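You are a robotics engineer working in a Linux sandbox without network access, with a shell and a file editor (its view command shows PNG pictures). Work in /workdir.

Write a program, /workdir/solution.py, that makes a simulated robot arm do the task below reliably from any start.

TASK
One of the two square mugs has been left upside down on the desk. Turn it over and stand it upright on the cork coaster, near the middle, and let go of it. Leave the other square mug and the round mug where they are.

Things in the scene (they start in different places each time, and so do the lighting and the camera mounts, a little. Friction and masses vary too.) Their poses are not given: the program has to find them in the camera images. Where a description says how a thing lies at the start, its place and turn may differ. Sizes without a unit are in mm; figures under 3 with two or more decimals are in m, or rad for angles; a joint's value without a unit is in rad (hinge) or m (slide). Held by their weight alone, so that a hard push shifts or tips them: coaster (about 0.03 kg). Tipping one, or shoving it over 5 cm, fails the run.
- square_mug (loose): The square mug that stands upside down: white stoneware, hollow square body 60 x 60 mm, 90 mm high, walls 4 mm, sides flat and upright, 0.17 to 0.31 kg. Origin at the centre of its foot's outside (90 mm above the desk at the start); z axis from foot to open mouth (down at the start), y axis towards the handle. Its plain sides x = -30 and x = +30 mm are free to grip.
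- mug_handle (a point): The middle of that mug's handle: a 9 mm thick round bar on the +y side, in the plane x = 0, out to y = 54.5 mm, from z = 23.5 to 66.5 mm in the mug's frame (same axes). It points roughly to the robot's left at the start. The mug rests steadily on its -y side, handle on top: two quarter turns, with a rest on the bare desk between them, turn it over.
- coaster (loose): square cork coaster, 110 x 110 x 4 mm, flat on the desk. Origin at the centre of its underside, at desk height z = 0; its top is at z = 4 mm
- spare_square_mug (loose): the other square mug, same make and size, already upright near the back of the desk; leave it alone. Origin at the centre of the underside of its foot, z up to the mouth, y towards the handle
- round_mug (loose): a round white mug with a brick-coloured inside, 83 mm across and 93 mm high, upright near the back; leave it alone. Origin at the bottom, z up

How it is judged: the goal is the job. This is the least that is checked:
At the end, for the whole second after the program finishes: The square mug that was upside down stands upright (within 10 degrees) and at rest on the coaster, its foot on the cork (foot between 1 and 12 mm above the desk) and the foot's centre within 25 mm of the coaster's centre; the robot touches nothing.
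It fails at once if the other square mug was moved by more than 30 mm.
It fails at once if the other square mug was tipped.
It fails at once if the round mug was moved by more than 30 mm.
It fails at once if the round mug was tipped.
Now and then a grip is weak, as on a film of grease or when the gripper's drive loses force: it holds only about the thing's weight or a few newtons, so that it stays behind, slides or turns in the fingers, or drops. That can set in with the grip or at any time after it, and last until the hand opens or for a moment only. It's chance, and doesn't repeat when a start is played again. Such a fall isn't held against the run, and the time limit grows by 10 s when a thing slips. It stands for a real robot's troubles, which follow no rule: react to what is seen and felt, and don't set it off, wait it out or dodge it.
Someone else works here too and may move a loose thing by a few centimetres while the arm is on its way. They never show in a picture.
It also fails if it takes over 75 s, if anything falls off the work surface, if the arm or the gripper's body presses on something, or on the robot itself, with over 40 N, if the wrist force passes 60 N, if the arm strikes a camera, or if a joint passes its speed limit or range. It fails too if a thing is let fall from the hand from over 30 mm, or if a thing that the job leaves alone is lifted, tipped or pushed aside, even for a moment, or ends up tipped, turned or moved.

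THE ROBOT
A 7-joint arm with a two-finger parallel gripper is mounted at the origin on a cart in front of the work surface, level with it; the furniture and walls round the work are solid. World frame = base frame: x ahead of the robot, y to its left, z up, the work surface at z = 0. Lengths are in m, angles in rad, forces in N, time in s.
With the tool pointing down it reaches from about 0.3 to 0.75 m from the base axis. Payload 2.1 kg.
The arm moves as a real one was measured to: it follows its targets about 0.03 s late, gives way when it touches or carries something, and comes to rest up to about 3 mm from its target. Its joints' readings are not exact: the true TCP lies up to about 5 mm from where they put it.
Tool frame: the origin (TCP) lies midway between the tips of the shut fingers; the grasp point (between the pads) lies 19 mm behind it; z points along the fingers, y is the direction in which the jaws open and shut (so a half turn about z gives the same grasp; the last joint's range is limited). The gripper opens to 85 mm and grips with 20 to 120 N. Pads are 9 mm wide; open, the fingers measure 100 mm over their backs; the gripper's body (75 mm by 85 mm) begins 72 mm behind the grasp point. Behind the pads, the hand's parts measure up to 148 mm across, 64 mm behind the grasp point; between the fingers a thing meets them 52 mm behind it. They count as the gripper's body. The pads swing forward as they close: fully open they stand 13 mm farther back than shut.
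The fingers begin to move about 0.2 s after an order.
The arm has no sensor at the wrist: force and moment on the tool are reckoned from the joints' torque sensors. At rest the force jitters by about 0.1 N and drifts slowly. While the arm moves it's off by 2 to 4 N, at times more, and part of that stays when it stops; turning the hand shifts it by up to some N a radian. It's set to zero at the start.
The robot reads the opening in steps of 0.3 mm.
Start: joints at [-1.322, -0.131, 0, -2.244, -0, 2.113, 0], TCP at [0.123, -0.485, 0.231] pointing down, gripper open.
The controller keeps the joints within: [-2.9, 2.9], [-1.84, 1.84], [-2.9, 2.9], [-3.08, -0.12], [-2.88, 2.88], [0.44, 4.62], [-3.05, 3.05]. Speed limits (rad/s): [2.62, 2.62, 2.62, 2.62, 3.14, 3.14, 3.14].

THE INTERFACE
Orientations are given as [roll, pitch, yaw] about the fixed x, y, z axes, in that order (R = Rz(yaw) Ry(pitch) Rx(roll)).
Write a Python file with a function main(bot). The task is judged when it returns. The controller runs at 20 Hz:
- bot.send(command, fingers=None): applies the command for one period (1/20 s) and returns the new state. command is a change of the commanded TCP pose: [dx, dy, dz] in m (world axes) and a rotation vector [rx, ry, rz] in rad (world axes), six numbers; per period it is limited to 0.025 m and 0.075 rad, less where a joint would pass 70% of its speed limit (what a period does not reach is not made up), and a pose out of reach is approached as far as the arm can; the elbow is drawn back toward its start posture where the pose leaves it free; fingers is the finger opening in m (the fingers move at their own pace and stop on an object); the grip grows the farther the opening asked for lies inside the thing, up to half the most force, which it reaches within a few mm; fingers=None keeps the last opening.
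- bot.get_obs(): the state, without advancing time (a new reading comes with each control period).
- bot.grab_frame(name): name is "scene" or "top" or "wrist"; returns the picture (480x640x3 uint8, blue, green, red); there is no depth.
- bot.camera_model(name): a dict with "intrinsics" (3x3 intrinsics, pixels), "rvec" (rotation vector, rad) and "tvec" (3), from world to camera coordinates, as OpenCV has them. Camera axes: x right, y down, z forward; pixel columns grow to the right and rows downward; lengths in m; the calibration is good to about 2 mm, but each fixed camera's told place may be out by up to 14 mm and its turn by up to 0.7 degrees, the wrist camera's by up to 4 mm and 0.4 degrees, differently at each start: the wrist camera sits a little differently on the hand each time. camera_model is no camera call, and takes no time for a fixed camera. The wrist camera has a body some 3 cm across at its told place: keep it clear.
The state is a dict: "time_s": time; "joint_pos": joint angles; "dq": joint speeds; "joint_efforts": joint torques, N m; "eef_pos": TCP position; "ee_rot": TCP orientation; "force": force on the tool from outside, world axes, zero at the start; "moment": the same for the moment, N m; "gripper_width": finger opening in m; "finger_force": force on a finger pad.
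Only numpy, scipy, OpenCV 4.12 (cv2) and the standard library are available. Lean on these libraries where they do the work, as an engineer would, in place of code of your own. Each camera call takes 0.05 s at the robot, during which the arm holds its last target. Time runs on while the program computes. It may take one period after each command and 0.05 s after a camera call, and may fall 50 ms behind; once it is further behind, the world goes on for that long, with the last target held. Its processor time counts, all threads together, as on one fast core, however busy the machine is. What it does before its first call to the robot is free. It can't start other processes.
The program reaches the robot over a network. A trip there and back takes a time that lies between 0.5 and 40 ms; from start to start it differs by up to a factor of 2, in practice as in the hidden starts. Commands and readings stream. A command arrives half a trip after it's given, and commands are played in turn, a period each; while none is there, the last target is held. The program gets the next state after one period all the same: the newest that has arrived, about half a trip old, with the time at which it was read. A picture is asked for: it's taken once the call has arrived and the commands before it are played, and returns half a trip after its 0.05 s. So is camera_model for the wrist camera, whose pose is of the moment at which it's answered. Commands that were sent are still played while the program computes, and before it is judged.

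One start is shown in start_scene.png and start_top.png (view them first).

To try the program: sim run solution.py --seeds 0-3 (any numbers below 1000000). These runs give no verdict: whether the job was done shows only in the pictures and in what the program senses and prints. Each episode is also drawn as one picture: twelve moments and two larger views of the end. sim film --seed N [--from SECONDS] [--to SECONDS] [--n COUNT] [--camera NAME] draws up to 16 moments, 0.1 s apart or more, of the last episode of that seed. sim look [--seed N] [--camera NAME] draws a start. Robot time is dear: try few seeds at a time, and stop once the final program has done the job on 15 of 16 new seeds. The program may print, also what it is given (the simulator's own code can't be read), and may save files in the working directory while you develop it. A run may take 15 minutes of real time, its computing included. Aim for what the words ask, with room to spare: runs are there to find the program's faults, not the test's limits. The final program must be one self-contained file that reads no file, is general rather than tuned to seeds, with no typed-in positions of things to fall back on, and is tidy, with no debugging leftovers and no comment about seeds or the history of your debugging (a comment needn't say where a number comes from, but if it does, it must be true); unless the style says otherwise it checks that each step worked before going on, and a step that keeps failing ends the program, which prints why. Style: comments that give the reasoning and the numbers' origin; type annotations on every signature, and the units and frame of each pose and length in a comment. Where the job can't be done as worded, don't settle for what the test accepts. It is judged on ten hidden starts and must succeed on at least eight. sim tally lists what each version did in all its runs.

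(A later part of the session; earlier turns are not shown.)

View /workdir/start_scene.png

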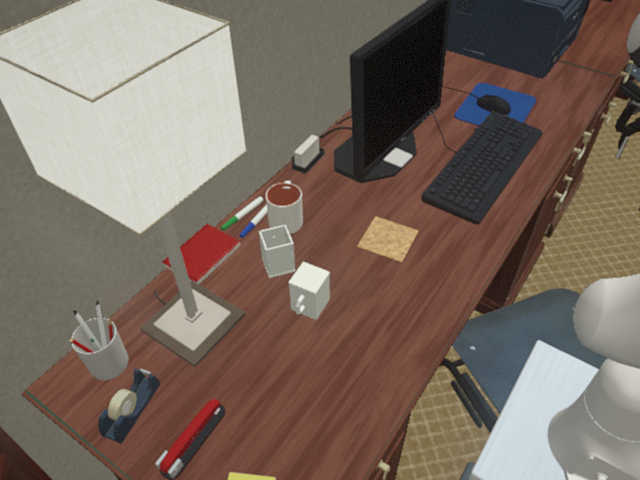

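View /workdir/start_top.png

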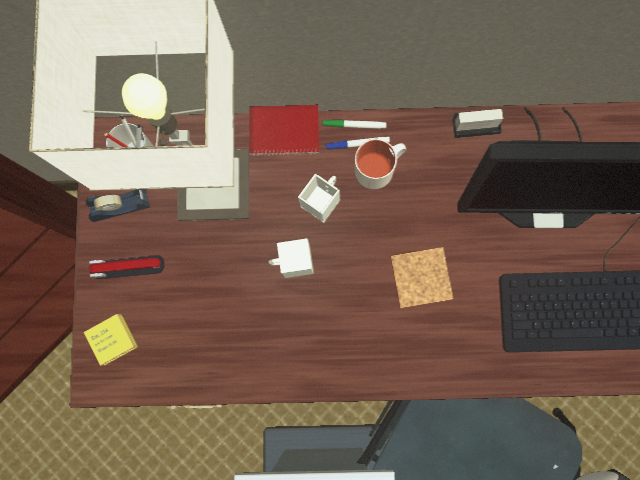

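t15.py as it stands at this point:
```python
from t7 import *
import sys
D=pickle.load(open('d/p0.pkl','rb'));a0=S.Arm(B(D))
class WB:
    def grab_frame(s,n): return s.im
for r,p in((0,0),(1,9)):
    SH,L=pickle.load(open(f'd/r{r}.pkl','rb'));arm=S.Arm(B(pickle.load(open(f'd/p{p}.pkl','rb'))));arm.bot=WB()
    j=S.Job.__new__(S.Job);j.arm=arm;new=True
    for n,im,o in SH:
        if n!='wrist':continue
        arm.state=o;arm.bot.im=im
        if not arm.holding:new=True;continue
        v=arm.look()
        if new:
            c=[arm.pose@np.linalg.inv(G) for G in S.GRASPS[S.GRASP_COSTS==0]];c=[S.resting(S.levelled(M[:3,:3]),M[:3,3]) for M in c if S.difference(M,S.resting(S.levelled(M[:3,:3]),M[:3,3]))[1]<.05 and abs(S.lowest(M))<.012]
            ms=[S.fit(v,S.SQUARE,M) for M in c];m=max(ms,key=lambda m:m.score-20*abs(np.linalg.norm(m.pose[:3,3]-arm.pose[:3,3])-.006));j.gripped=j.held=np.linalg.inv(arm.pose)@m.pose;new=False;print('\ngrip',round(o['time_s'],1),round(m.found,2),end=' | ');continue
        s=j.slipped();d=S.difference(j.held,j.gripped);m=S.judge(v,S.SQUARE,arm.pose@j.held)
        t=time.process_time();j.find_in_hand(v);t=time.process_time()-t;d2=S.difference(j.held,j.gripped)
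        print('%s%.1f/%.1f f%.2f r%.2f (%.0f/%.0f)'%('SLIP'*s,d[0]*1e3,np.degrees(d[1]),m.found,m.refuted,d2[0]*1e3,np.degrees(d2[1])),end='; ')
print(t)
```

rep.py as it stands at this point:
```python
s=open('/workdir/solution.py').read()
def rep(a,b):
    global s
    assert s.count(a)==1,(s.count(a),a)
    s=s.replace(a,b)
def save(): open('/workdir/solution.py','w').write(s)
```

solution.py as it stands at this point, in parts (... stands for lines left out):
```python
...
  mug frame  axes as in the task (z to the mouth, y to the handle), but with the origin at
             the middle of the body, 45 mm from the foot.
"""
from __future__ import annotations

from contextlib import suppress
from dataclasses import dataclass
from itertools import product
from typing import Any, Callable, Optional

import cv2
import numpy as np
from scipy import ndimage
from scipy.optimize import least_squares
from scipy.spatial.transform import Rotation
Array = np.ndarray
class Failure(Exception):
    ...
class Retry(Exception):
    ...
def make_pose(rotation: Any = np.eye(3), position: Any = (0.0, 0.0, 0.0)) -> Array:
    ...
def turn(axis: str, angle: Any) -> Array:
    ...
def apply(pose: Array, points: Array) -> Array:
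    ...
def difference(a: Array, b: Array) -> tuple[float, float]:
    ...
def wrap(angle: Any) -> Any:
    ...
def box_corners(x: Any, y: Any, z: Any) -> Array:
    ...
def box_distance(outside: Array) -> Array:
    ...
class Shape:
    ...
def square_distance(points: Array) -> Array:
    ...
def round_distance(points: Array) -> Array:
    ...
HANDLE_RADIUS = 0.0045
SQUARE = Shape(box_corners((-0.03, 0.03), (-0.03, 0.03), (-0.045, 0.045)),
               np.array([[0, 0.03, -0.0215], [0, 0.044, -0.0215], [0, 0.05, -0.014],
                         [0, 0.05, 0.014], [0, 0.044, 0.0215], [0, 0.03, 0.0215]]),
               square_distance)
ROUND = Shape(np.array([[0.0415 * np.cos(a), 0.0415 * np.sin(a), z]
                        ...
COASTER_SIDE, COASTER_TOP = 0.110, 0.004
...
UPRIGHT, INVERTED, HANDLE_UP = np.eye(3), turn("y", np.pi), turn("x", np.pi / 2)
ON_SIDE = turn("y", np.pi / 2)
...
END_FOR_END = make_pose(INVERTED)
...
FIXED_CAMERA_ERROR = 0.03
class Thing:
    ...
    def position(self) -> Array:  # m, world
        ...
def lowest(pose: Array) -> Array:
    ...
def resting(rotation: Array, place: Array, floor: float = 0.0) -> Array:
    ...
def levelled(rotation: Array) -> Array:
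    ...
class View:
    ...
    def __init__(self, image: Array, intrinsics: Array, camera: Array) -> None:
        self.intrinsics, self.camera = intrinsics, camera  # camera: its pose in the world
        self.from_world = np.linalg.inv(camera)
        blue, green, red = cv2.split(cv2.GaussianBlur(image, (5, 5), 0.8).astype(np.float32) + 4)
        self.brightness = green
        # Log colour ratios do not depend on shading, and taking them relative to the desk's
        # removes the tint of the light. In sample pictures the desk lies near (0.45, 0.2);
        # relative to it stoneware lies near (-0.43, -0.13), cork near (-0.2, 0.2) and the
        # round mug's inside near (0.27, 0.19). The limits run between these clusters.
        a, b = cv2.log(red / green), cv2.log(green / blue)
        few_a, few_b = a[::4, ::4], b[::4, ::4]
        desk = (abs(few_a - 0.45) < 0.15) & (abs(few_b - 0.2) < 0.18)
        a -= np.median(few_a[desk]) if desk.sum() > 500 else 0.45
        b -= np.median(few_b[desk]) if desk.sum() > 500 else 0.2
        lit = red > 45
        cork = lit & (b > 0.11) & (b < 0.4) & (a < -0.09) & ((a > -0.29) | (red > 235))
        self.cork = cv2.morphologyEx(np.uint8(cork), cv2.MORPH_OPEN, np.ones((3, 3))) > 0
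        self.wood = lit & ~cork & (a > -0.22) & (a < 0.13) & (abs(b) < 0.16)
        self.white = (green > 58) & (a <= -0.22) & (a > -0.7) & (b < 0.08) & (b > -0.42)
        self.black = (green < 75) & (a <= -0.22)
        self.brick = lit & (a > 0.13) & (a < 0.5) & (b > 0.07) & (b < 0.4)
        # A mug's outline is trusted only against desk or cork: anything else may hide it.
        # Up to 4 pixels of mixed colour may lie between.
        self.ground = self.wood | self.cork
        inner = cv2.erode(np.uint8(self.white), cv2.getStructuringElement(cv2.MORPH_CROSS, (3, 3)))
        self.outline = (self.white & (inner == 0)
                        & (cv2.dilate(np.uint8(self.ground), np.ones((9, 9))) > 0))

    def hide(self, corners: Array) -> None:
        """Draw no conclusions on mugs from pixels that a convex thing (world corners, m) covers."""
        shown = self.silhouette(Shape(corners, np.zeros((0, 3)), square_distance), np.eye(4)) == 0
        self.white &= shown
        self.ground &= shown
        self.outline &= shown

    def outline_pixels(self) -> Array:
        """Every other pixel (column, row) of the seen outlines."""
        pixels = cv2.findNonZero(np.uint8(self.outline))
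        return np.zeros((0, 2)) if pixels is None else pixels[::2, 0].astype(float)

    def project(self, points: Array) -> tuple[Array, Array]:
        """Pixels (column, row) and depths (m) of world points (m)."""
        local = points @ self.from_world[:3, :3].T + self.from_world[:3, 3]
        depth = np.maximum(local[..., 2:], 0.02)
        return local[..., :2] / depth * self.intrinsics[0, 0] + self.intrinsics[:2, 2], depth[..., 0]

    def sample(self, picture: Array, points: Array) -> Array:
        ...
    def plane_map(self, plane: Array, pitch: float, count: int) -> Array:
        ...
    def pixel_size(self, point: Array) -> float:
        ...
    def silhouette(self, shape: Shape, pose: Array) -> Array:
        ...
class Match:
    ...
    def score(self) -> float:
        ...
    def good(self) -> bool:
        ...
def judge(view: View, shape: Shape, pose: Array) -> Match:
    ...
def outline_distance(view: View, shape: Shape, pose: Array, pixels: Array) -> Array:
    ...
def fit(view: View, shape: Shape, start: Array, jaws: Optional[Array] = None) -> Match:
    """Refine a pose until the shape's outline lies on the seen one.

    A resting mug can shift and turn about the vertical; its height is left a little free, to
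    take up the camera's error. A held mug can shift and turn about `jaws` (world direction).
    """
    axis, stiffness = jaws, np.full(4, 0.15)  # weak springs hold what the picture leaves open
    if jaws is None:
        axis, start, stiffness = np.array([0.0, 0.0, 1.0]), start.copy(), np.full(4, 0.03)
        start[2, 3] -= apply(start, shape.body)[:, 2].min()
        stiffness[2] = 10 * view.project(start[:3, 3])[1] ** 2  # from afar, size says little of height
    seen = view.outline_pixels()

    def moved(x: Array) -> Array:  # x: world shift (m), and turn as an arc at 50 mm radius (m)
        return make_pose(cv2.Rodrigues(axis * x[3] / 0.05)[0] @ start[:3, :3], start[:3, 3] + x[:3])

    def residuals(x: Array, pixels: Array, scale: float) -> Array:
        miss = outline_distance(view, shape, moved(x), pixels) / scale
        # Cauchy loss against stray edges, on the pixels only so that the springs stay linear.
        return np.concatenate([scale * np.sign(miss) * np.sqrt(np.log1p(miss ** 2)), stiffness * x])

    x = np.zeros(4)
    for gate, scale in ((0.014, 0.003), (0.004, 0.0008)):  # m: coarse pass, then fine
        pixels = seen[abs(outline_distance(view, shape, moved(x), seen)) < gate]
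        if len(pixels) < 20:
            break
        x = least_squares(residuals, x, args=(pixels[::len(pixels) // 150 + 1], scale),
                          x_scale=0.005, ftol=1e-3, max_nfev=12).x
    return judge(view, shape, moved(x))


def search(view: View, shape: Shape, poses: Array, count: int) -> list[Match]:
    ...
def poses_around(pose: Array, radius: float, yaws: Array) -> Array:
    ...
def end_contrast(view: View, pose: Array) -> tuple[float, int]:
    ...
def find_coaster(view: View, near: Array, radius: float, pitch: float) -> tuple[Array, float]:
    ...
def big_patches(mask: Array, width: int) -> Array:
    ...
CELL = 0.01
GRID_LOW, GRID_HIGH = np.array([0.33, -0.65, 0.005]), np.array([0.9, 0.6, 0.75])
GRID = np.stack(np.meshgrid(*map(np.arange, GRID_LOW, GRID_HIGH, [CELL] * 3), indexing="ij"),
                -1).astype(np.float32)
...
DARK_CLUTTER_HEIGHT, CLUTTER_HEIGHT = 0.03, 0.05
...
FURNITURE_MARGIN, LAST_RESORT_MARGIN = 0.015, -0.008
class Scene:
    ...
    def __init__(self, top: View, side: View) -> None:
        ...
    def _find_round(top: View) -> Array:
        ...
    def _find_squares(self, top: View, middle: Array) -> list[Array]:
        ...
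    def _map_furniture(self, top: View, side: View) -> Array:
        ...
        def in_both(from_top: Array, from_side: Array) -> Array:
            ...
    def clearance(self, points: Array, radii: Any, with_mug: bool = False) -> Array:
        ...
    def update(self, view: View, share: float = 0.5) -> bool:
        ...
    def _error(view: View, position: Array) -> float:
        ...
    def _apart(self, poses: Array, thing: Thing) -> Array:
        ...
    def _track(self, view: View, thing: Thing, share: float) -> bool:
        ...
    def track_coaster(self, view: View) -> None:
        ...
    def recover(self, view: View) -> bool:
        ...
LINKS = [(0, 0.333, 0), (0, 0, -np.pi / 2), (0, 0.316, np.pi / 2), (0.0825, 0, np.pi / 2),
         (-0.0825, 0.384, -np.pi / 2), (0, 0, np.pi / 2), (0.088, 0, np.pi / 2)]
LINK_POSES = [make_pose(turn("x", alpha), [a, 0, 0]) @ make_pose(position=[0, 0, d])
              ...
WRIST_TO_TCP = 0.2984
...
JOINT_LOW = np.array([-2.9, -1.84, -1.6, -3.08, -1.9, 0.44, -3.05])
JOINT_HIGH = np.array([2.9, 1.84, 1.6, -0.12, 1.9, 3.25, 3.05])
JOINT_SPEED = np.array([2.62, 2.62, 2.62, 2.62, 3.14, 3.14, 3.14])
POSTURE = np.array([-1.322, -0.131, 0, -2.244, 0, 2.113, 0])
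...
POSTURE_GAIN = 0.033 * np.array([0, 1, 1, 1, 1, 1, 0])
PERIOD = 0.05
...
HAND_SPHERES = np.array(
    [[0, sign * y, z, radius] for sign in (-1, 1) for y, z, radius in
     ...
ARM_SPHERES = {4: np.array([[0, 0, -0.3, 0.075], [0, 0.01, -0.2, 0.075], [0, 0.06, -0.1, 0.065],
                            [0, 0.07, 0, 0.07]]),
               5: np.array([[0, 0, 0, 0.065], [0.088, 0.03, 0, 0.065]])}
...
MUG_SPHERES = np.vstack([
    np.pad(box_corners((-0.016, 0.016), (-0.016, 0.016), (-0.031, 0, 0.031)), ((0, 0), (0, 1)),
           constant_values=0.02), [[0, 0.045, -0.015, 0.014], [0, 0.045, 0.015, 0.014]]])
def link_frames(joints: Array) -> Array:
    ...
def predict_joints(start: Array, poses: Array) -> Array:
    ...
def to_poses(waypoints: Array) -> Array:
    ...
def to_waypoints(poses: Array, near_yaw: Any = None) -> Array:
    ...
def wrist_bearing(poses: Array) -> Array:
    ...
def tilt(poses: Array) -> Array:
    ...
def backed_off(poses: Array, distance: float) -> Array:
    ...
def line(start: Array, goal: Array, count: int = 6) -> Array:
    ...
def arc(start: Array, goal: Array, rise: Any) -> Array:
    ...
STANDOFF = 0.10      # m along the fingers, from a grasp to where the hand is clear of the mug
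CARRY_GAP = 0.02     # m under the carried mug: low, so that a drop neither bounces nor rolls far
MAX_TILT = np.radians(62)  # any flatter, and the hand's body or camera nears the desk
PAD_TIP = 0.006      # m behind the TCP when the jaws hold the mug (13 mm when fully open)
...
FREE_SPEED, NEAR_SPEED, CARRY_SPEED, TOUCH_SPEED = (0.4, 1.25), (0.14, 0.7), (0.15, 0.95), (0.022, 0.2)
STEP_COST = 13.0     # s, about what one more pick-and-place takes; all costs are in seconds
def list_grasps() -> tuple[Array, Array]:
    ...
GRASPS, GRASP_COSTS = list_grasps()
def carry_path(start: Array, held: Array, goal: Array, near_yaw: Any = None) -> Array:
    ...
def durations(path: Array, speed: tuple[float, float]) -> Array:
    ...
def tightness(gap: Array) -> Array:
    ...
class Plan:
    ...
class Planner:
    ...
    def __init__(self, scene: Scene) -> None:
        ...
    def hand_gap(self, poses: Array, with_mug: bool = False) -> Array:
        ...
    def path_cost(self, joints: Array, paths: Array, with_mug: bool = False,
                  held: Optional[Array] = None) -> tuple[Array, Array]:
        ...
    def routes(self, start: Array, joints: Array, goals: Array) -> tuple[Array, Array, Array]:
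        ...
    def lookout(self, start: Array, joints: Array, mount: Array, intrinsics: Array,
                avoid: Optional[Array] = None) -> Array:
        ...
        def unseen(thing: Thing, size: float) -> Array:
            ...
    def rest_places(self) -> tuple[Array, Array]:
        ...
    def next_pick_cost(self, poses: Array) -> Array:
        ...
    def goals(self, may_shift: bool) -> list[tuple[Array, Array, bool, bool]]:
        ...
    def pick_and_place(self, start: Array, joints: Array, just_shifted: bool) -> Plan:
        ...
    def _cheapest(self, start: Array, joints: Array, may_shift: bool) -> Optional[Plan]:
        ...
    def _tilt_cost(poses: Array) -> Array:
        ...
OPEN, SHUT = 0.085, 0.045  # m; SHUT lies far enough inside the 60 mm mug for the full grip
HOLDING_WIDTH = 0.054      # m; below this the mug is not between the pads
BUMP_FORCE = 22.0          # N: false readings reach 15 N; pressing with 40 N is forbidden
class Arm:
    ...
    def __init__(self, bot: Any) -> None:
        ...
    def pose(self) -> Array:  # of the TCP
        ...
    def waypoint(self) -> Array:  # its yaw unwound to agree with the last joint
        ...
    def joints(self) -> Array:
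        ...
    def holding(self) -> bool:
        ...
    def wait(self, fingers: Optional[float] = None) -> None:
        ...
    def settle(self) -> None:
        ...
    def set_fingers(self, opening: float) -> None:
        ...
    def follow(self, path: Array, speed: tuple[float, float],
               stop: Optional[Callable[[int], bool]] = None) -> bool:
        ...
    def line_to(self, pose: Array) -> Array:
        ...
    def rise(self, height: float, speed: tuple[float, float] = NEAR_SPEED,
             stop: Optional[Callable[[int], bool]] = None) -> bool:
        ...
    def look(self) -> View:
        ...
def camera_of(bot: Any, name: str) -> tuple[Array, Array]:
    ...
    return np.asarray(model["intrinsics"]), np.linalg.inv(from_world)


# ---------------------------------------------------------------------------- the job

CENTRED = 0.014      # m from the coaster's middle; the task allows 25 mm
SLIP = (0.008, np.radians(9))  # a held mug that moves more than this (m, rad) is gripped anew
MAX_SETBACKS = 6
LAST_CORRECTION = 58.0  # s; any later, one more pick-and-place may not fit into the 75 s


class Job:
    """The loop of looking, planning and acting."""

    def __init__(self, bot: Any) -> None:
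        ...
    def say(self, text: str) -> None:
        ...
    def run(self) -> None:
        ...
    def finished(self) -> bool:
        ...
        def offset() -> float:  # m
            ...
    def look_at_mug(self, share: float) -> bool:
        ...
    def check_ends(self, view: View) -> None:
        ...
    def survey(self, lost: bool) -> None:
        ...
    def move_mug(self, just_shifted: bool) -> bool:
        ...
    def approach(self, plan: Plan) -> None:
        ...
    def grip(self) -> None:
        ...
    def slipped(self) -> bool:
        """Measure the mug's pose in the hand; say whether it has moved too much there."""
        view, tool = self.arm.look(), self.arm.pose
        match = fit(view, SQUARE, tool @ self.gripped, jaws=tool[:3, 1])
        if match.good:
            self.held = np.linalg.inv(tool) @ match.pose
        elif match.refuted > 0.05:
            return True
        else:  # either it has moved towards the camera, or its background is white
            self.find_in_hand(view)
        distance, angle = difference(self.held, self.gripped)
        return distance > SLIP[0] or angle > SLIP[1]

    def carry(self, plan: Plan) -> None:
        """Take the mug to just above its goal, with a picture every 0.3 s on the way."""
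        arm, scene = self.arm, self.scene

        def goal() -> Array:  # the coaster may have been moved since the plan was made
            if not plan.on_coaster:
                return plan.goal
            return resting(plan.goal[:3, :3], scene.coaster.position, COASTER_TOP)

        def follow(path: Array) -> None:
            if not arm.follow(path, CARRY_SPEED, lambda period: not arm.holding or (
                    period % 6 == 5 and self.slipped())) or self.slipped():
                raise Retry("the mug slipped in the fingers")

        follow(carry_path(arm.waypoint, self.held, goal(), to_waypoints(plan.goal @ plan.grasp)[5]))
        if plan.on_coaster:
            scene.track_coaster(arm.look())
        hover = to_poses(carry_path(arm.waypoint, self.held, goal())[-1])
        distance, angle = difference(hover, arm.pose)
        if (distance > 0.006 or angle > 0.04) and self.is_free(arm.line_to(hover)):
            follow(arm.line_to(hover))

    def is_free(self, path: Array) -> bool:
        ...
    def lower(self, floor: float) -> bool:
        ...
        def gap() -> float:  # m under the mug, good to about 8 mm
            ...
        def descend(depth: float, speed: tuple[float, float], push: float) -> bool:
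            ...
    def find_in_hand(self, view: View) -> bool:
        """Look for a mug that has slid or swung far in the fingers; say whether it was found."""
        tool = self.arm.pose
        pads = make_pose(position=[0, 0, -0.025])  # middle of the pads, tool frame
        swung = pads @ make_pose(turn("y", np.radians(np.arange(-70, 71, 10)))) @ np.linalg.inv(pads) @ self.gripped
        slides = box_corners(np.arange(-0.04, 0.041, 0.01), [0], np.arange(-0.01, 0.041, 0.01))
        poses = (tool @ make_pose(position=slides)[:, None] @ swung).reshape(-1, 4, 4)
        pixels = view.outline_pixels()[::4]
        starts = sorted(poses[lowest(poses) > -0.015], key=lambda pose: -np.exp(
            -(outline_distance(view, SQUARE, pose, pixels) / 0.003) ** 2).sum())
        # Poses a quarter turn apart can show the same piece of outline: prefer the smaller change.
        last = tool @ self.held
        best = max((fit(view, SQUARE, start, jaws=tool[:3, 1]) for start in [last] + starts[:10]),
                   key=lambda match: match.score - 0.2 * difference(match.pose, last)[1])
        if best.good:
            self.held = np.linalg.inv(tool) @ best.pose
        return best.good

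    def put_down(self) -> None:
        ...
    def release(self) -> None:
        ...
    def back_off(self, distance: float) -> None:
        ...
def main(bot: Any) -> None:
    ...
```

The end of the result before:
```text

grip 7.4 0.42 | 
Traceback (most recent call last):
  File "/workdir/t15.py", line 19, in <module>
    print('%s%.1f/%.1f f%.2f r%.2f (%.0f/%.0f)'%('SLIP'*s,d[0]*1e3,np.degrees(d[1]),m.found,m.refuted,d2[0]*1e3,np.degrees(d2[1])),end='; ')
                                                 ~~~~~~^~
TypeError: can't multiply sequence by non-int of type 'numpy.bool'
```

```bash
cd /workdir; sed -i "s/'SLIP'\*s/'SLIP'*int(s)/" t15.py; OMP_NUM_THREADS=1 python3 t15.py
```

```text

grip 7.4 0.42 | 0.8/1.2 f0.42 r0.00 (1/1); 0.9/1.2 f0.42 r0.00 (2/1); 0.6/1.0 f0.42 r0.00 (1/1); 0.3/0.3 f0.42 r0.00 (0/0); 
grip 16.2 0.66 | 0.1/0.3 f0.66 r0.00 (0/0); 0.3/0.3 f0.66 r0.00 (0/0); 0.5/0.2 f0.66 r0.00 (1/0); 0.8/0.2 f0.66 r0.00 (1/0); 0.2/0.0 f0.66 r0.00 (0/0); 0.6/0.0 f0.66 r0.00 (1/0); 1.4/5.4 f0.62 r0.00 (1/5); 0.8/0.3 f0.65 r0.00 (1/0); 
grip 27.1 0.49 | 2.3/1.5 f0.48 r0.00 (2/1); 2.5/1.4 f0.48 r0.00 (2/1); 2.8/1.0 f0.48 r0.00 (3/1); 1.8/3.0 f0.47 r0.00 (2/3); 1.8/3.1 f0.47 r0.00 (2/3); 4.8/5.5 f0.38 r0.06 (3/6); 3.6/6.6 f0.40 r0.03 (3/7); 2.4/4.0 f0.42 r0.00 (9/9); 
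grip 40.4 0.45 | 1.1/3.1 f0.45 r0.00 (2/4); 1.1/2.6 f0.45 r0.00 (2/3); 
grip 47.4 0.44 | 4.2/0.9 f0.44 r0.00 (4/1); 3.3/2.8 f0.44 r0.00 (3/3); 3.3/0.6 f0.44 r0.00 (3/1); 3.3/0.5 f0.44 r0.00 (3/1); 
grip 7.9 0.42 | 0.5/1.1 f0.42 r0.00 (1/1); 1.9/0.7 f0.41 r0.00 (1/1); 1.0/0.8 f0.41 r0.00 (1/1); 1.0/0.7 f0.41 r0.00 (0/1); 1.6/0.5 f0.41 r0.00 (1/1); 
grip 17.0 0.65 | 0.2/0.0 f0.65 r0.00 (0/0); 0.2/0.2 f0.65 r0.00 (1/0); 1.1/0.1 f0.65 r0.00 (1/0); 0.2/0.2 f0.65 r0.00 (0/0); 1.5/0.4 f0.65 r0.00 (1/0); 0.8/0.0 f0.65 r0.00 (1/0); 0.9/0.0 f0.61 r0.00 (1/0); 0.4/0.1 f0.64 r0.00 (1/0); 
grip 28.1 0.48 | 0.6/1.0 f0.48 r0.00 (1/1); 0.4/0.9 f0.48 r0.00 (0/1); 0.6/1.2 f0.48 r0.00 (1/1); 0.0/0.1 f0.48 r0.00 (0/0); 0.3/0.7 f0.48 r0.00 (1/1); 0.4/1.2 f0.44 r0.00 (5/4); 0.4/1.8 f0.44 r0.00 (6/4); SLIP5.5/4.0 f0.45 r0.00 (6/1); 
grip 42.0 0.4 | 5.6/2.1 f0.43 r0.00 (7/2); 4.8/2.1 f0.43 r0.00 (6/2); 2.5/1.2 f0.43 r0.00 (2/1); 2.8/1.2 f0.43 r0.00 (3/1); 0.4153020269999992
```

```bash
cd /workdir; python3 - <<'E'
from rep import *
import rep as R
i=R.s.index('    def outline_pixels(');j=R.s.index('    def project(')
R.s=R.s[:i]+'''    @cached_property
    def edges(self) -> Array:
        """Points (column, row) on the seen outlines, to a fraction of a pixel.

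        A colour limit puts the edge a pixel or two off, by an amount that depends on the
        background. So each point is moved along the normal to where the colour is half way.
        """
        rows, columns = (index[::2] for index in np.nonzero(self.outline))
        soft = cv2.GaussianBlur(np.float32(self.white), (7, 7), 0)
        normals = -np.column_stack([cv2.Sobel(soft, -1, *order)[rows, columns] for order in ((1, 0), (0, 1))])
        normals /= np.linalg.norm(normals, axis=1, keepdims=True) + 1e-6
        points = np.column_stack([columns, rows])
        across = points[:, None] + np.arange(-3, 6)[:, None] * normals[:, None]
        red, blue = (ndimage.map_coordinates(channel, across.T[::-1], order=1, mode="nearest")
                     for channel in (self.red, self.blue))
        warmth = red - blue * red[0] / blue[0]  # zero on stoneware, however it is shaded
        covered = 1 - np.clip(warmth / np.maximum(warmth[-2:].mean(0), 1), 0, 1.3)
        return points + (covered[:-2].sum(0) - 3.5)[:, None] * normals

'''+R.s[j:]
rep("        self.brightness = green\n","        self.blue, self.brightness, self.red = blue, green, red\n")
rep("    seen = view.outline_pixels()\n","")
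rep("pixels = seen[abs(outline_distance(view, shape, moved(x), seen)) < gate]","pixels = view.edges[abs(outline_distance(view, shape, moved(x), view.edges)) < gate]")
rep("view.outline_pixels()[::4]","view.edges[::4]")
rep("from itertools","from functools import cached_property\nfrom itertools")
save()
E
OMP_NUM_THREADS=1 python3 t15.py; OMP_NUM_THREADS=1 python3 t8.py | cut -c1-80;OMP_NUM_THREADS=1 python3 t7.py | cut -c1-170
```

```text

grip 7.4 0.42 | 1.1/1.2 f0.42 r0.00 (2/1); 1.2/1.3 f0.42 r0.00 (2/1); 0.4/0.8 f0.42 r0.00 (0/1); 0.2/0.1 f0.42 r0.00 (0/0); 
grip 16.2 0.66 | 0.2/0.3 f0.66 r0.00 (0/0); 0.2/0.3 f0.66 r0.00 (0/0); 0.6/0.2 f0.66 r0.00 (1/0); 1.1/0.3 f0.66 r0.00 (2/1); 0.1/0.1 f0.66 r0.00 (0/0); 0.3/0.2 f0.66 r0.00 (0/0); 1.5/5.4 f0.62 r0.00 (1/6); 0.4/0.7 f0.65 r0.00 (0/1); 
grip 27.1 0.49 | 2.4/1.5 f0.48 r0.00 (2/1); 2.6/1.3 f0.48 r0.00 (3/1); 2.8/0.9 f0.48 r0.00 (3/1); 2.3/1.8 f0.48 r0.00 (2/2); 2.3/2.1 f0.48 r0.00 (2/2); SLIP2.2/2.2 f0.45 r0.00 (3/6); 4.3/7.6 f0.39 r0.04 (7/5); 2.8/4.8 f0.42 r0.01 (9/9); 
grip 40.4 0.45 | 1.0/2.1 f0.45 r0.00 (2/2); 1.1/2.1 f0.45 r0.00 (2/3); 
grip 47.4 0.44 | 4.5/0.3 f0.44 r0.00 (1/2); 3.9/1.6 f0.44 r0.00 (4/2); 4.2/1.3 f0.44 r0.00 (4/1); 4.2/1.2 f0.44 r0.00 (4/1); 
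grip 7.9 0.42 | 0.9/1.0 f0.42 r0.00 (1/1); 0.4/0.8 f0.41 r0.00 (1/1); 0.5/0.8 f0.42 r0.00 (2/1); 0.4/0.8 f0.41 r0.00 (1/1); 0.6/0.7 f0.41 r0.00 (1/1); 
grip 17.0 0.65 | 0.1/0.2 f0.65 r0.00 (0/0); 0.3/0.3 f0.65 r0.00 (1/0); 0.7/0.1 f0.65 r0.00 (1/0); 0.1/0.2 f0.65 r0.00 (0/0); 1.3/0.5 f0.65 r0.00 (1/1); 0.7/0.1 f0.65 r0.00 (1/0); 1.3/0.2 f0.61 r0.00 (1/0); 0.2/0.2 f0.64 r0.00 (0/0); 
grip 28.1 0.48 | 1.3/1.4 f0.48 r0.00 (1/1); 0.7/1.3 f0.48 r0.00 (1/1); 0.5/0.4 f0.48 r0.00 (0/0); 1.2/1.6 f0.48 r0.00 (1/2); 0.6/0.7 f0.48 r0.00 (1/1); 0.1/1.3 f0.44 r0.00 (0/1); 0.2/1.3 f0.44 r0.00 (0/1); SLIP0.2/1.3 f0.44 r0.00 (5/1); 
grip 42.0 0.4 | 5.6/2.2 f0.43 r0.00 (7/2); 4.9/1.7 f0.43 r0.00 (6/1); 2.2/0.8 f0.43 r0.00 (2/1); 2.7/1.0 f0.43 r0.00 (3/1); 0.4388234369999999
look 0.009 0.230 1.0 [0.495 0.167 0.045] 0.85 0.00 [0. 0.] (array([ 0.694, -0.01
apre 0.006 0.029 1.0 [0.493 0.175 0.044] 1.00 0.00 [ 0.01 -1.  ] (array([ 0.694,
amid 0.009 0.033 1.0 [0.493 0.174 0.045] 1.00 0.00 [ 0.02 -1.  ] (array([ 0.694,
aat 0.009 0.035 1.0 [0.492 0.174 0.046] 0.83 0.01 [ 0.03 -1.  ] (array([ 0.694, 
agrip 0.009 0.154 1.0 [0.496 0.175 0.046] 0.63 0.00 [ 0.03 -1.  ] (array([ 0.694
alift 0.009 0.030 [0. 0.] [0.495 0.174 0.074] 0.63 0.00 [ 0.03 -1.  ] (array([ 0
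aturned 0.009 0.028 [0.001 0.003] [0.453 0.019 0.078] 0.63 0.00 [ 0.02 -1.  ] (a
adown 0.009 0.039 [0.    0.002] [0.453 0.02  0.032] 0.61 0.00 [ 0.02 -1.  ] (arr
aopen 0.010 0.044 1.0 [0.453 0.02  0.032] 0.83 0.00 [ 0.02 -1.  ] (array([ 0.694
aback 0.009 0.043 1.0 [0.454 0.018 0.032] 1.00 0.00 [ 0.03 -1.  ] (array([ 0.694
look2 0.009 0.058 1.0 [0.456 0.015 0.03 ] 1.00 0.00 [0. 0.] (array([ 0.694, -0.0
bpre 0.009 0.065 1.0 [0.45  0.018 0.033] 1.00 0.00 [0.45 1.  ] (array([ 0.694, -
bmid 0.009 0.032 1.0 [0.45  0.017 0.033] 1.00 0.00 [0.48 1.  ] (array([ 0.694, -
bat 0.010 0.036 1.0 [0.449 0.018 0.033] 0.85 0.00 [0.49 1.  ] (array([ 0.694, -0
bgrip 0.009 0.133 1.0 [0.448 0.017 0.033] 0.63 0.00 [0.48 1.  ] (array([ 0.694, 
blift 0.009 0.028 [0.001 0.006] [0.447 0.017 0.061] 0.58 0.00 [0.49 1.  ] (array
    [0, 0] [ 0.51  -0.235  0.004] 0.03657595416692751
    [0.03, 0] [ 0.509 -0.234  0.004] 0.038052595180880895
    [-0.03, 0] [ 0.506 -0.236  0.004] 0.03805259518088086
    [0, 0.03] [ 0.513 -0.207  0.004] 0.034
    [0, -0.03] [ 0.507 -0.239  0.004] 0.04399999999999999
bturned 0.009 0.088 [0.002 0.021] [ 0.5   -0.209  0.094] 0.63 0.00 [0.46 1.  ] (
bdown 0.009 0.034 [0.    0.001] [ 0.5   -0.21   0.047] 0.63 0.00 [0.46 1.  ] (ar
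bopen 0.009 0.047 1.0 [ 0.499 -0.211  0.047] 0.84 0.00 [0.47 1.  ] (array([ 0.69
bback 0.009 0.042 1.0 [ 0.499 -0.213  0.047] 1.00 0.00 [0.42 1.  ] (array([ 0.69
end 0.010 0.071 1.0 [ 0.502 -0.217  0.045] 1.00 0.00 [0.47 1.  ] (array([ 0.694,
0 1.0 [0.544 0.001 0.045] [0.708 0.038 0.045] [ 0.772 -0.208  0.046] [ 0.554 -0.16   0.004] [[0.01, 0.0], [0.53, 0.32]] [1.0, 1.0, 1.0] [0.58  0.07  0.355] [0.9   0.34  0
1 1.09 [0.479 0.187 0.045] [0.675 0.008 0.045] [ 0.716 -0.104  0.047] [ 0.502 -0.213  0.004] [[0.0, 0.01], [0.53, 0.23]] [0.98, 1.0, 0.77] [0.57  0.08  0.355] [0.9   0.36
2 1.11 [ 0.597 -0.07   0.045] [0.704 0.007 0.045] [ 0.715 -0.135  0.047] [ 0.42  -0.171  0.004] [[0.0, 0.02], [0.53, 0.38]] [1.0, 1.0, 0.99] [0.58  0.07  0.355] [0.9   0.
3 1.04 [ 0.497 -0.124  0.045] [ 0.715 -0.012  0.045] [ 0.709 -0.153  0.047] [ 0.433 -0.241  0.004] [[0.0, 0.02], [0.52, 0.29]] [1.0, 1.0, 0.94] [0.57  0.08  0.355] [0.9  
4 0.96 [ 0.519 -0.064  0.045] [0.692 0.006 0.045] [ 0.709 -0.172  0.047] [ 0.464 -0.211  0.004] [[0.0, 0.02], [0.54, 0.38]] [1.0, 1.0, 0.96] [0.57  0.08  0.355] [0.9   0.
5 0.95 [0.471 0.075 0.045] [0.594 0.174 0.045] [ 0.733 -0.124  0.046] [ 0.434 -0.217  0.004] [[0.0, 0.0], [0.39, 0.22]] [1.0, 1.0, 0.62] [0.58  0.07  0.355] [0.9   0.35  
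6 0.85 [ 0.514 -0.052  0.045] [0.712 0.006 0.045] [ 0.698 -0.14   0.046] [ 0.51  -0.259  0.004] [[0.0, 0.02], [0.54, 0.24]] [0.98, 0.98, 0.9] [0.57  0.08  0.355] [0.9   0
7 1.07 [ 0.479 -0.112  0.045] [0.693 0.01  0.045] [ 0.709 -0.203  0.047] [ 0.492 -0.297  0.004] [[0.02, 0.02], [0.38, 0.35]] [1.0, 1.0, 0.77] [0.58  0.07  0.355] [0.9   0
8 1.04 [0.453 0.035 0.045] [0.564 0.092 0.045] [ 0.714 -0.205  0.046] [ 0.539 -0.182  0.004] [[0.0, 0.02], [0.53, 0.33]] [1.0, 1.0, 0.99] [0.58  0.07  0.355] [0.9   0.35 
9 1.1 [0.646 0.062 0.045] [0.751 0.057 0.045] [ 0.757 -0.19   0.046] [ 0.567 -0.277  0.004] [[0.0, 0.0], [0.47, 0.21]] [1.0, 1.0, 0.96] [0.58  0.08  0.355] [0.9   0.36  0
```

```bash
cd /workdir; python3 - <<'E'
from rep import *
import rep as R
i=R.s.index('        match = fit(view, SQUARE, tool @ self.gripped, jaws=tool[:3, 1])');j=R.s.index('    def carry(')
R.s=R.s[:i]+'''        kept = judge(view, SQUARE, tool @ self.held)
        moved = fit(view, SQUARE, kept.pose, jaws=tool[:3, 1])
        if moved.good and moved.score > kept.score + CLEARLY_BETTER:
            self.held = np.linalg.inv(tool) @ moved.pose
        elif kept.refuted > 0.06:
            return True
        elif not kept.good:  # either it has jumped towards the camera, or its background is white
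            self.find_in_hand(view)
        distance, angle = difference(self.held, self.gripped)
        return distance > SLIP[0] or angle > SLIP[1]

'''+R.s[j:]
rep("MAX_SETBACKS = 6\n","""# Little of a held mug's outline shows, and a fit to it may stray by some mm and degrees: a new
# pose in the hand is believed only if its score beats the old one's by this much.
CLEARLY_BETTER = 0.06
MAX_SETBACKS = 6
""")
rep('''        if best.good:
            self.held = np.linalg.inv(tool) @ best.pose
        return best.good
''','''        kept = judge(view, SQUARE, last)
        if best.good and best.score > kept.score + CLEARLY_BETTER:
            self.held = np.linalg.inv(tool) @ best.pose
        return best.good or kept.good
''')
save()
E
OMP_NUM_THREADS=1 python3 t15.py
cat > mk.sh <<'E'
#!/bin/bash
# dev build: solution + logging (+ optional injected loose grip)
cat solution.py devtail.py | sed "s/^FAULT=None/FAULT=${1:-None}/" > dev.py
E
chmod +x mk.sh; ./mk.sh; sim run dev.py --seeds 5-7 | grep -v "look_at_mug.*True"
```

```text

grip 7.4 0.42 | 0.0/0.0 f0.42 r0.00 (0/0); 0.0/0.0 f0.42 r0.00 (0/0); 0.0/0.0 f0.42 r0.00 (0/0); 0.0/0.0 f0.42 r0.00 (0/0); 
grip 16.2 0.66 | 0.0/0.0 f0.66 r0.00 (0/0); 0.0/0.0 f0.66 r0.00 (0/0); 0.0/0.0 f0.66 r0.00 (0/0); 0.0/0.0 f0.66 r0.00 (0/0); 0.0/0.0 f0.66 r0.00 (0/0); 0.0/0.0 f0.66 r0.00 (0/0); 0.0/0.0 f0.59 r0.00 (0/0); 0.0/0.0 f0.65 r0.00 (0/0); 
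grip 27.1 0.49 | 2.4/1.5 f0.48 r0.00 (2/1); 2.4/1.5 f0.48 r0.00 (2/1); 2.4/1.5 f0.48 r0.00 (2/1); 2.4/1.5 f0.48 r0.00 (2/1); 2.4/1.5 f0.48 r0.00 (2/1); 2.4/1.5 f0.45 r0.00 (2/1); 2.4/1.5 f0.45 r0.00 (2/1); 2.4/1.5 f0.43 r0.00 (2/1); 
grip 40.4 0.45 | 0.0/0.0 f0.45 r0.00 (0/0); 0.0/0.0 f0.45 r0.00 (0/0); 
grip 47.4 0.44 | 0.0/0.0 f0.44 r0.00 (0/0); 0.0/0.0 f0.44 r0.00 (0/0); 0.0/0.0 f0.44 r0.00 (0/0); 0.0/0.0 f0.44 r0.00 (0/0); 
grip 7.9 0.42 | 0.0/0.0 f0.42 r0.00 (0/0); 0.0/0.0 f0.41 r0.00 (0/0); 0.0/0.0 f0.42 r0.00 (0/0); 0.0/0.0 f0.41 r0.00 (0/0); 0.0/0.0 f0.41 r0.00 (0/0); 
grip 17.0 0.65 | 0.0/0.0 f0.65 r0.00 (0/0); 0.0/0.0 f0.65 r0.00 (0/0); 0.0/0.0 f0.65 r0.00 (0/0); 0.0/0.0 f0.65 r0.00 (0/0); 0.0/0.0 f0.65 r0.00 (0/0); 0.0/0.0 f0.65 r0.00 (0/0); 0.0/0.0 f0.61 r0.00 (0/0); 0.0/0.0 f0.64 r0.00 (0/0); 
grip 28.1 0.48 | 0.0/0.0 f0.48 r0.00 (0/0); 0.0/0.0 f0.48 r0.00 (0/0); 0.0/0.0 f0.48 r0.00 (0/0); 0.0/0.0 f0.48 r0.00 (0/0); 0.0/0.0 f0.48 r0.00 (0/0); 0.0/0.0 f0.44 r0.00 (0/0); 0.0/0.0 f0.44 r0.00 (0/0); 0.0/0.0 f0.44 r0.00 (0/0); 
grip 42.0 0.4 | 0.0/0.0 f0.40 r0.00 (0/0); 0.0/0.0 f0.42 r0.00 (0/0); 0.0/0.0 f0.42 r0.00 (0/0); 0.0/0.0 f0.42 r0.00 (0/0); 0.4326926329999985
seed 5: ran (36.8 s, 1.13 s of it while the program computed)
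  peaks (forces smoothed over 0.04 s; joint_speed as a share of its limit): {'wrist_N': 8.65, 'joint_speed': 0.6}
  printed:
          survey 0.0-3.0 None mug [ 0.601 -0.071  0.046] up [-0.  0. -1.] [0.709 0.007]~6 [ 0.722 -0.136]~7 [ 0.425 -0.174]~8
          plan cost 32.8 pick [ 0.6  -0.07  0.   -2.07] place [ 0.51  0.    0.   -1.38] gap 0.027 jaw 0 margin 0.015
      3.0 s  shifting the mug into the open
          grip 6.5-7.1 None held [0.0002 0.     0.0052] mount [-0.0656 -0.0203 -0.1715]
          carry 7.1-8.9 None 
          lower 8.9-10.4 True gap 1.9 up [ 0. -0. -1.] F [ 1.3 -0.6  1.6] w 0.058
          plan cost 17.1 pick [ 0.51 -0.01 -0.79 -1.39] place [ 0.43  0.    0.79 -1.57] gap 0.106 jaw 0 margin 0.015
     12.0 s  laying the mug on its side
          grip 15.6-16.1 None held [-0.0003  0.     -0.0047] mount [-0.0656 -0.0205 -0.1715]
          carry 16.1-19.2 None 
          lower 19.2-20.9 True gap -0.8 up [ 0.  1. -0.] F [ 0.6 -4.7  1.7] w 0.059
          plan cost 3.6 pick [ 0.43 -0.01 -0.79 -1.59] place [ 0.43 -0.17  0.79 -1.57] gap 0.066 jaw 0 margin 0.015
     22.5 s  taking the mug to the coaster
          grip 26.7-27.2 None held [ 0.      0.     -0.0053] mount [-0.0656 -0.0204 -0.1715]
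          carry 27.2-30.6 None 
          lower 30.6-32.4 True gap 3.1 up [0. 0. 1.] F [ 0.9 -4.3  0.9] w 0.059
          survey 34.0-35.4 None mug [ 0.427 -0.175  0.045] up [0. 0. 1.] [0.71  0.008]~4 [ 0.722 -0.135]~4 [ 0.422 -0.176]~7
     35.4 s  the mug's middle is 6 mm from the coaster's
     35.4 s  done: the mug stands upright on the coaster
    max |F| 27.0
seed 6: ran (28.47 s, 1.34 s of it while the program computed)
  peaks (forces smoothed over 0.04 s; joint_speed as a share of its limit): {'wrist_N': 6.3, 'joint_speed': 0.78}
  printed:
          survey 0.0-2.9 None mug [ 0.503 -0.125  0.046] up [-0.  0. -1.] [ 0.724 -0.013]~7 [ 0.718 -0.155]~7 [ 0.434 -0.242]~8
          plan cost 23.2 pick [ 0.5  -0.13 -1.05 -1.87] place [ 0.47 -0.08  0.52 -1.57] gap 0.066 jaw 0 margin 0.015
      2.9 s  laying the mug on its side
          grip 7.2-7.7 None held [0.0005 0.     0.0085] mount [-0.0656 -0.0221 -0.1715]
          slipped 8.1 False 5.9mm 0.5deg ff 67
          slipped 8.4 False 5.9mm 0.5deg ff 67
          slipped 8.8 False 5.9mm 0.5deg ff 67
          slipped 9.2 False 5.9mm 0.5deg ff 67
          slipped 9.5 False 7.2mm 0.6deg ff 67
          slipped 9.9 False 7.2mm 0.6deg ff 67
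          slipped 10.2 False 7.2mm 0.6deg ff 67
          slipped 11.0 False 7.2mm 0.6deg ff 67
          carry 7.7-11.0 None 
          lower 11.0-12.8 True gap 1.1 up [ 0.    1.   -0.01] F [-0.9 -1.7  8. ] w 0.058
          plan cost 3.9 pick [ 0.47 -0.09 -0.79 -1.58] place [ 0.43 -0.24  0.79 -1.57] gap 0.073 jaw 0 margin 0.015
     14.4 s  taking the mug to the coaster
          grip 18.4-18.9 None held [ 0.0001  0.     -0.0055] mount [-0.0656 -0.0206 -0.1715]
          carry 18.9-22.3 None 
          lower 22.3-24.0 True gap 3.9 up [ 0.   -0.02  1.  ] F [-0.4 -1.3  6.6] w 0.059
          survey 25.6-27.0 None mug [ 0.434 -0.24   0.046] up [ 0. -0.  1.] [ 0.724 -0.013]~7 [ 0.711 -0.155]~7 [ 0.432 -0.243]~7
     27.0 s  the mug's middle is 4 mm from the coaster's
     27.0 s  done: the mug stands upright on the coaster
    max |F| 8.4
seed 7: ran (37.84 s, 1.33 s of it while the program computed)
  peaks (forces smoothed over 0.04 s; joint_speed as a share of its limit): {'wrist_N': 9.24, 'joint_speed': 0.58}
  printed:
          survey 0.0-2.8 None mug [ 0.522 -0.067  0.045] up [-0.  0. -1.] [0.696 0.003]~7 [ 0.715 -0.178]~7 [ 0.464 -0.215]~7
          plan cost 30.1 pick [ 0.52 -0.07 -0.26  0.5 ] place [ 0.47 -0.04 -0.26  1.55] gap 0.112 jaw 0 margin 0.015
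      2.8 s  shifting the mug into the open
          grip 6.7-7.2 None held [-0.0006  0.     -0.0073] mount [-0.0656 -0.0228 -0.1715]
          carry 7.2-9.4 None 
          lower 9.4-11.0 True gap 1.7 up [ 0. -0. -1.] F [-3.9 -0.3  4.4] w 0.059
          plan cost 17.3 pick [ 0.47 -0.05  0.79  1.55] place [ 0.47 -0.04 -0.79  1.57] gap 0.105 jaw 0 margin 0.015
     12.6 s  laying the mug on its side
          grip 16.4-16.9 None held [ 0.0005  0.     -0.0061] mount [-0.0656 -0.0223 -0.1715]
          carry 16.9-20.0 None 
          lower 20.0-21.7 True gap 1.6 up [-0.  1. -0.] F [-4.1 -2.2  4.7] w 0.059
          plan cost 3.6 pick [ 0.47 -0.05  0.79  1.56] place [ 0.46 -0.2  -0.79  1.31] gap 0.070 jaw 0 margin 0.015
     23.3 s  taking the mug to the coaster
          grip 27.4-27.9 None held [ 0.      0.     -0.0055] mount [-0.0656 -0.0223 -0.1715]
          carry 27.9-31.2 None 
          lower 31.2-32.8 True gap 4.6 up [-0.  0.  1.] F [-3.3 -1.2 -0.5] w 0.059
          survey 34.4-36.3 None mug [ 0.466 -0.21   0.045] up [0. 0. 1.] [0.695 0.008]~7 [ 0.712 -0.172]~7 [ 0.464 -0.211]~7
     36.3 s  the mug's middle is 3 mm from the coaster's
     36.3 s  done: the mug stands upright on the coaster
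    max |F| 22.8
seed 5 drawn, picture: /workdir/pics/film_16_5.png
seed 6 drawn, picture: /workdir/pics/film_16_6.png
seed 7 drawn, picture: /workdir/pics/film_16_7.png
3 run
```

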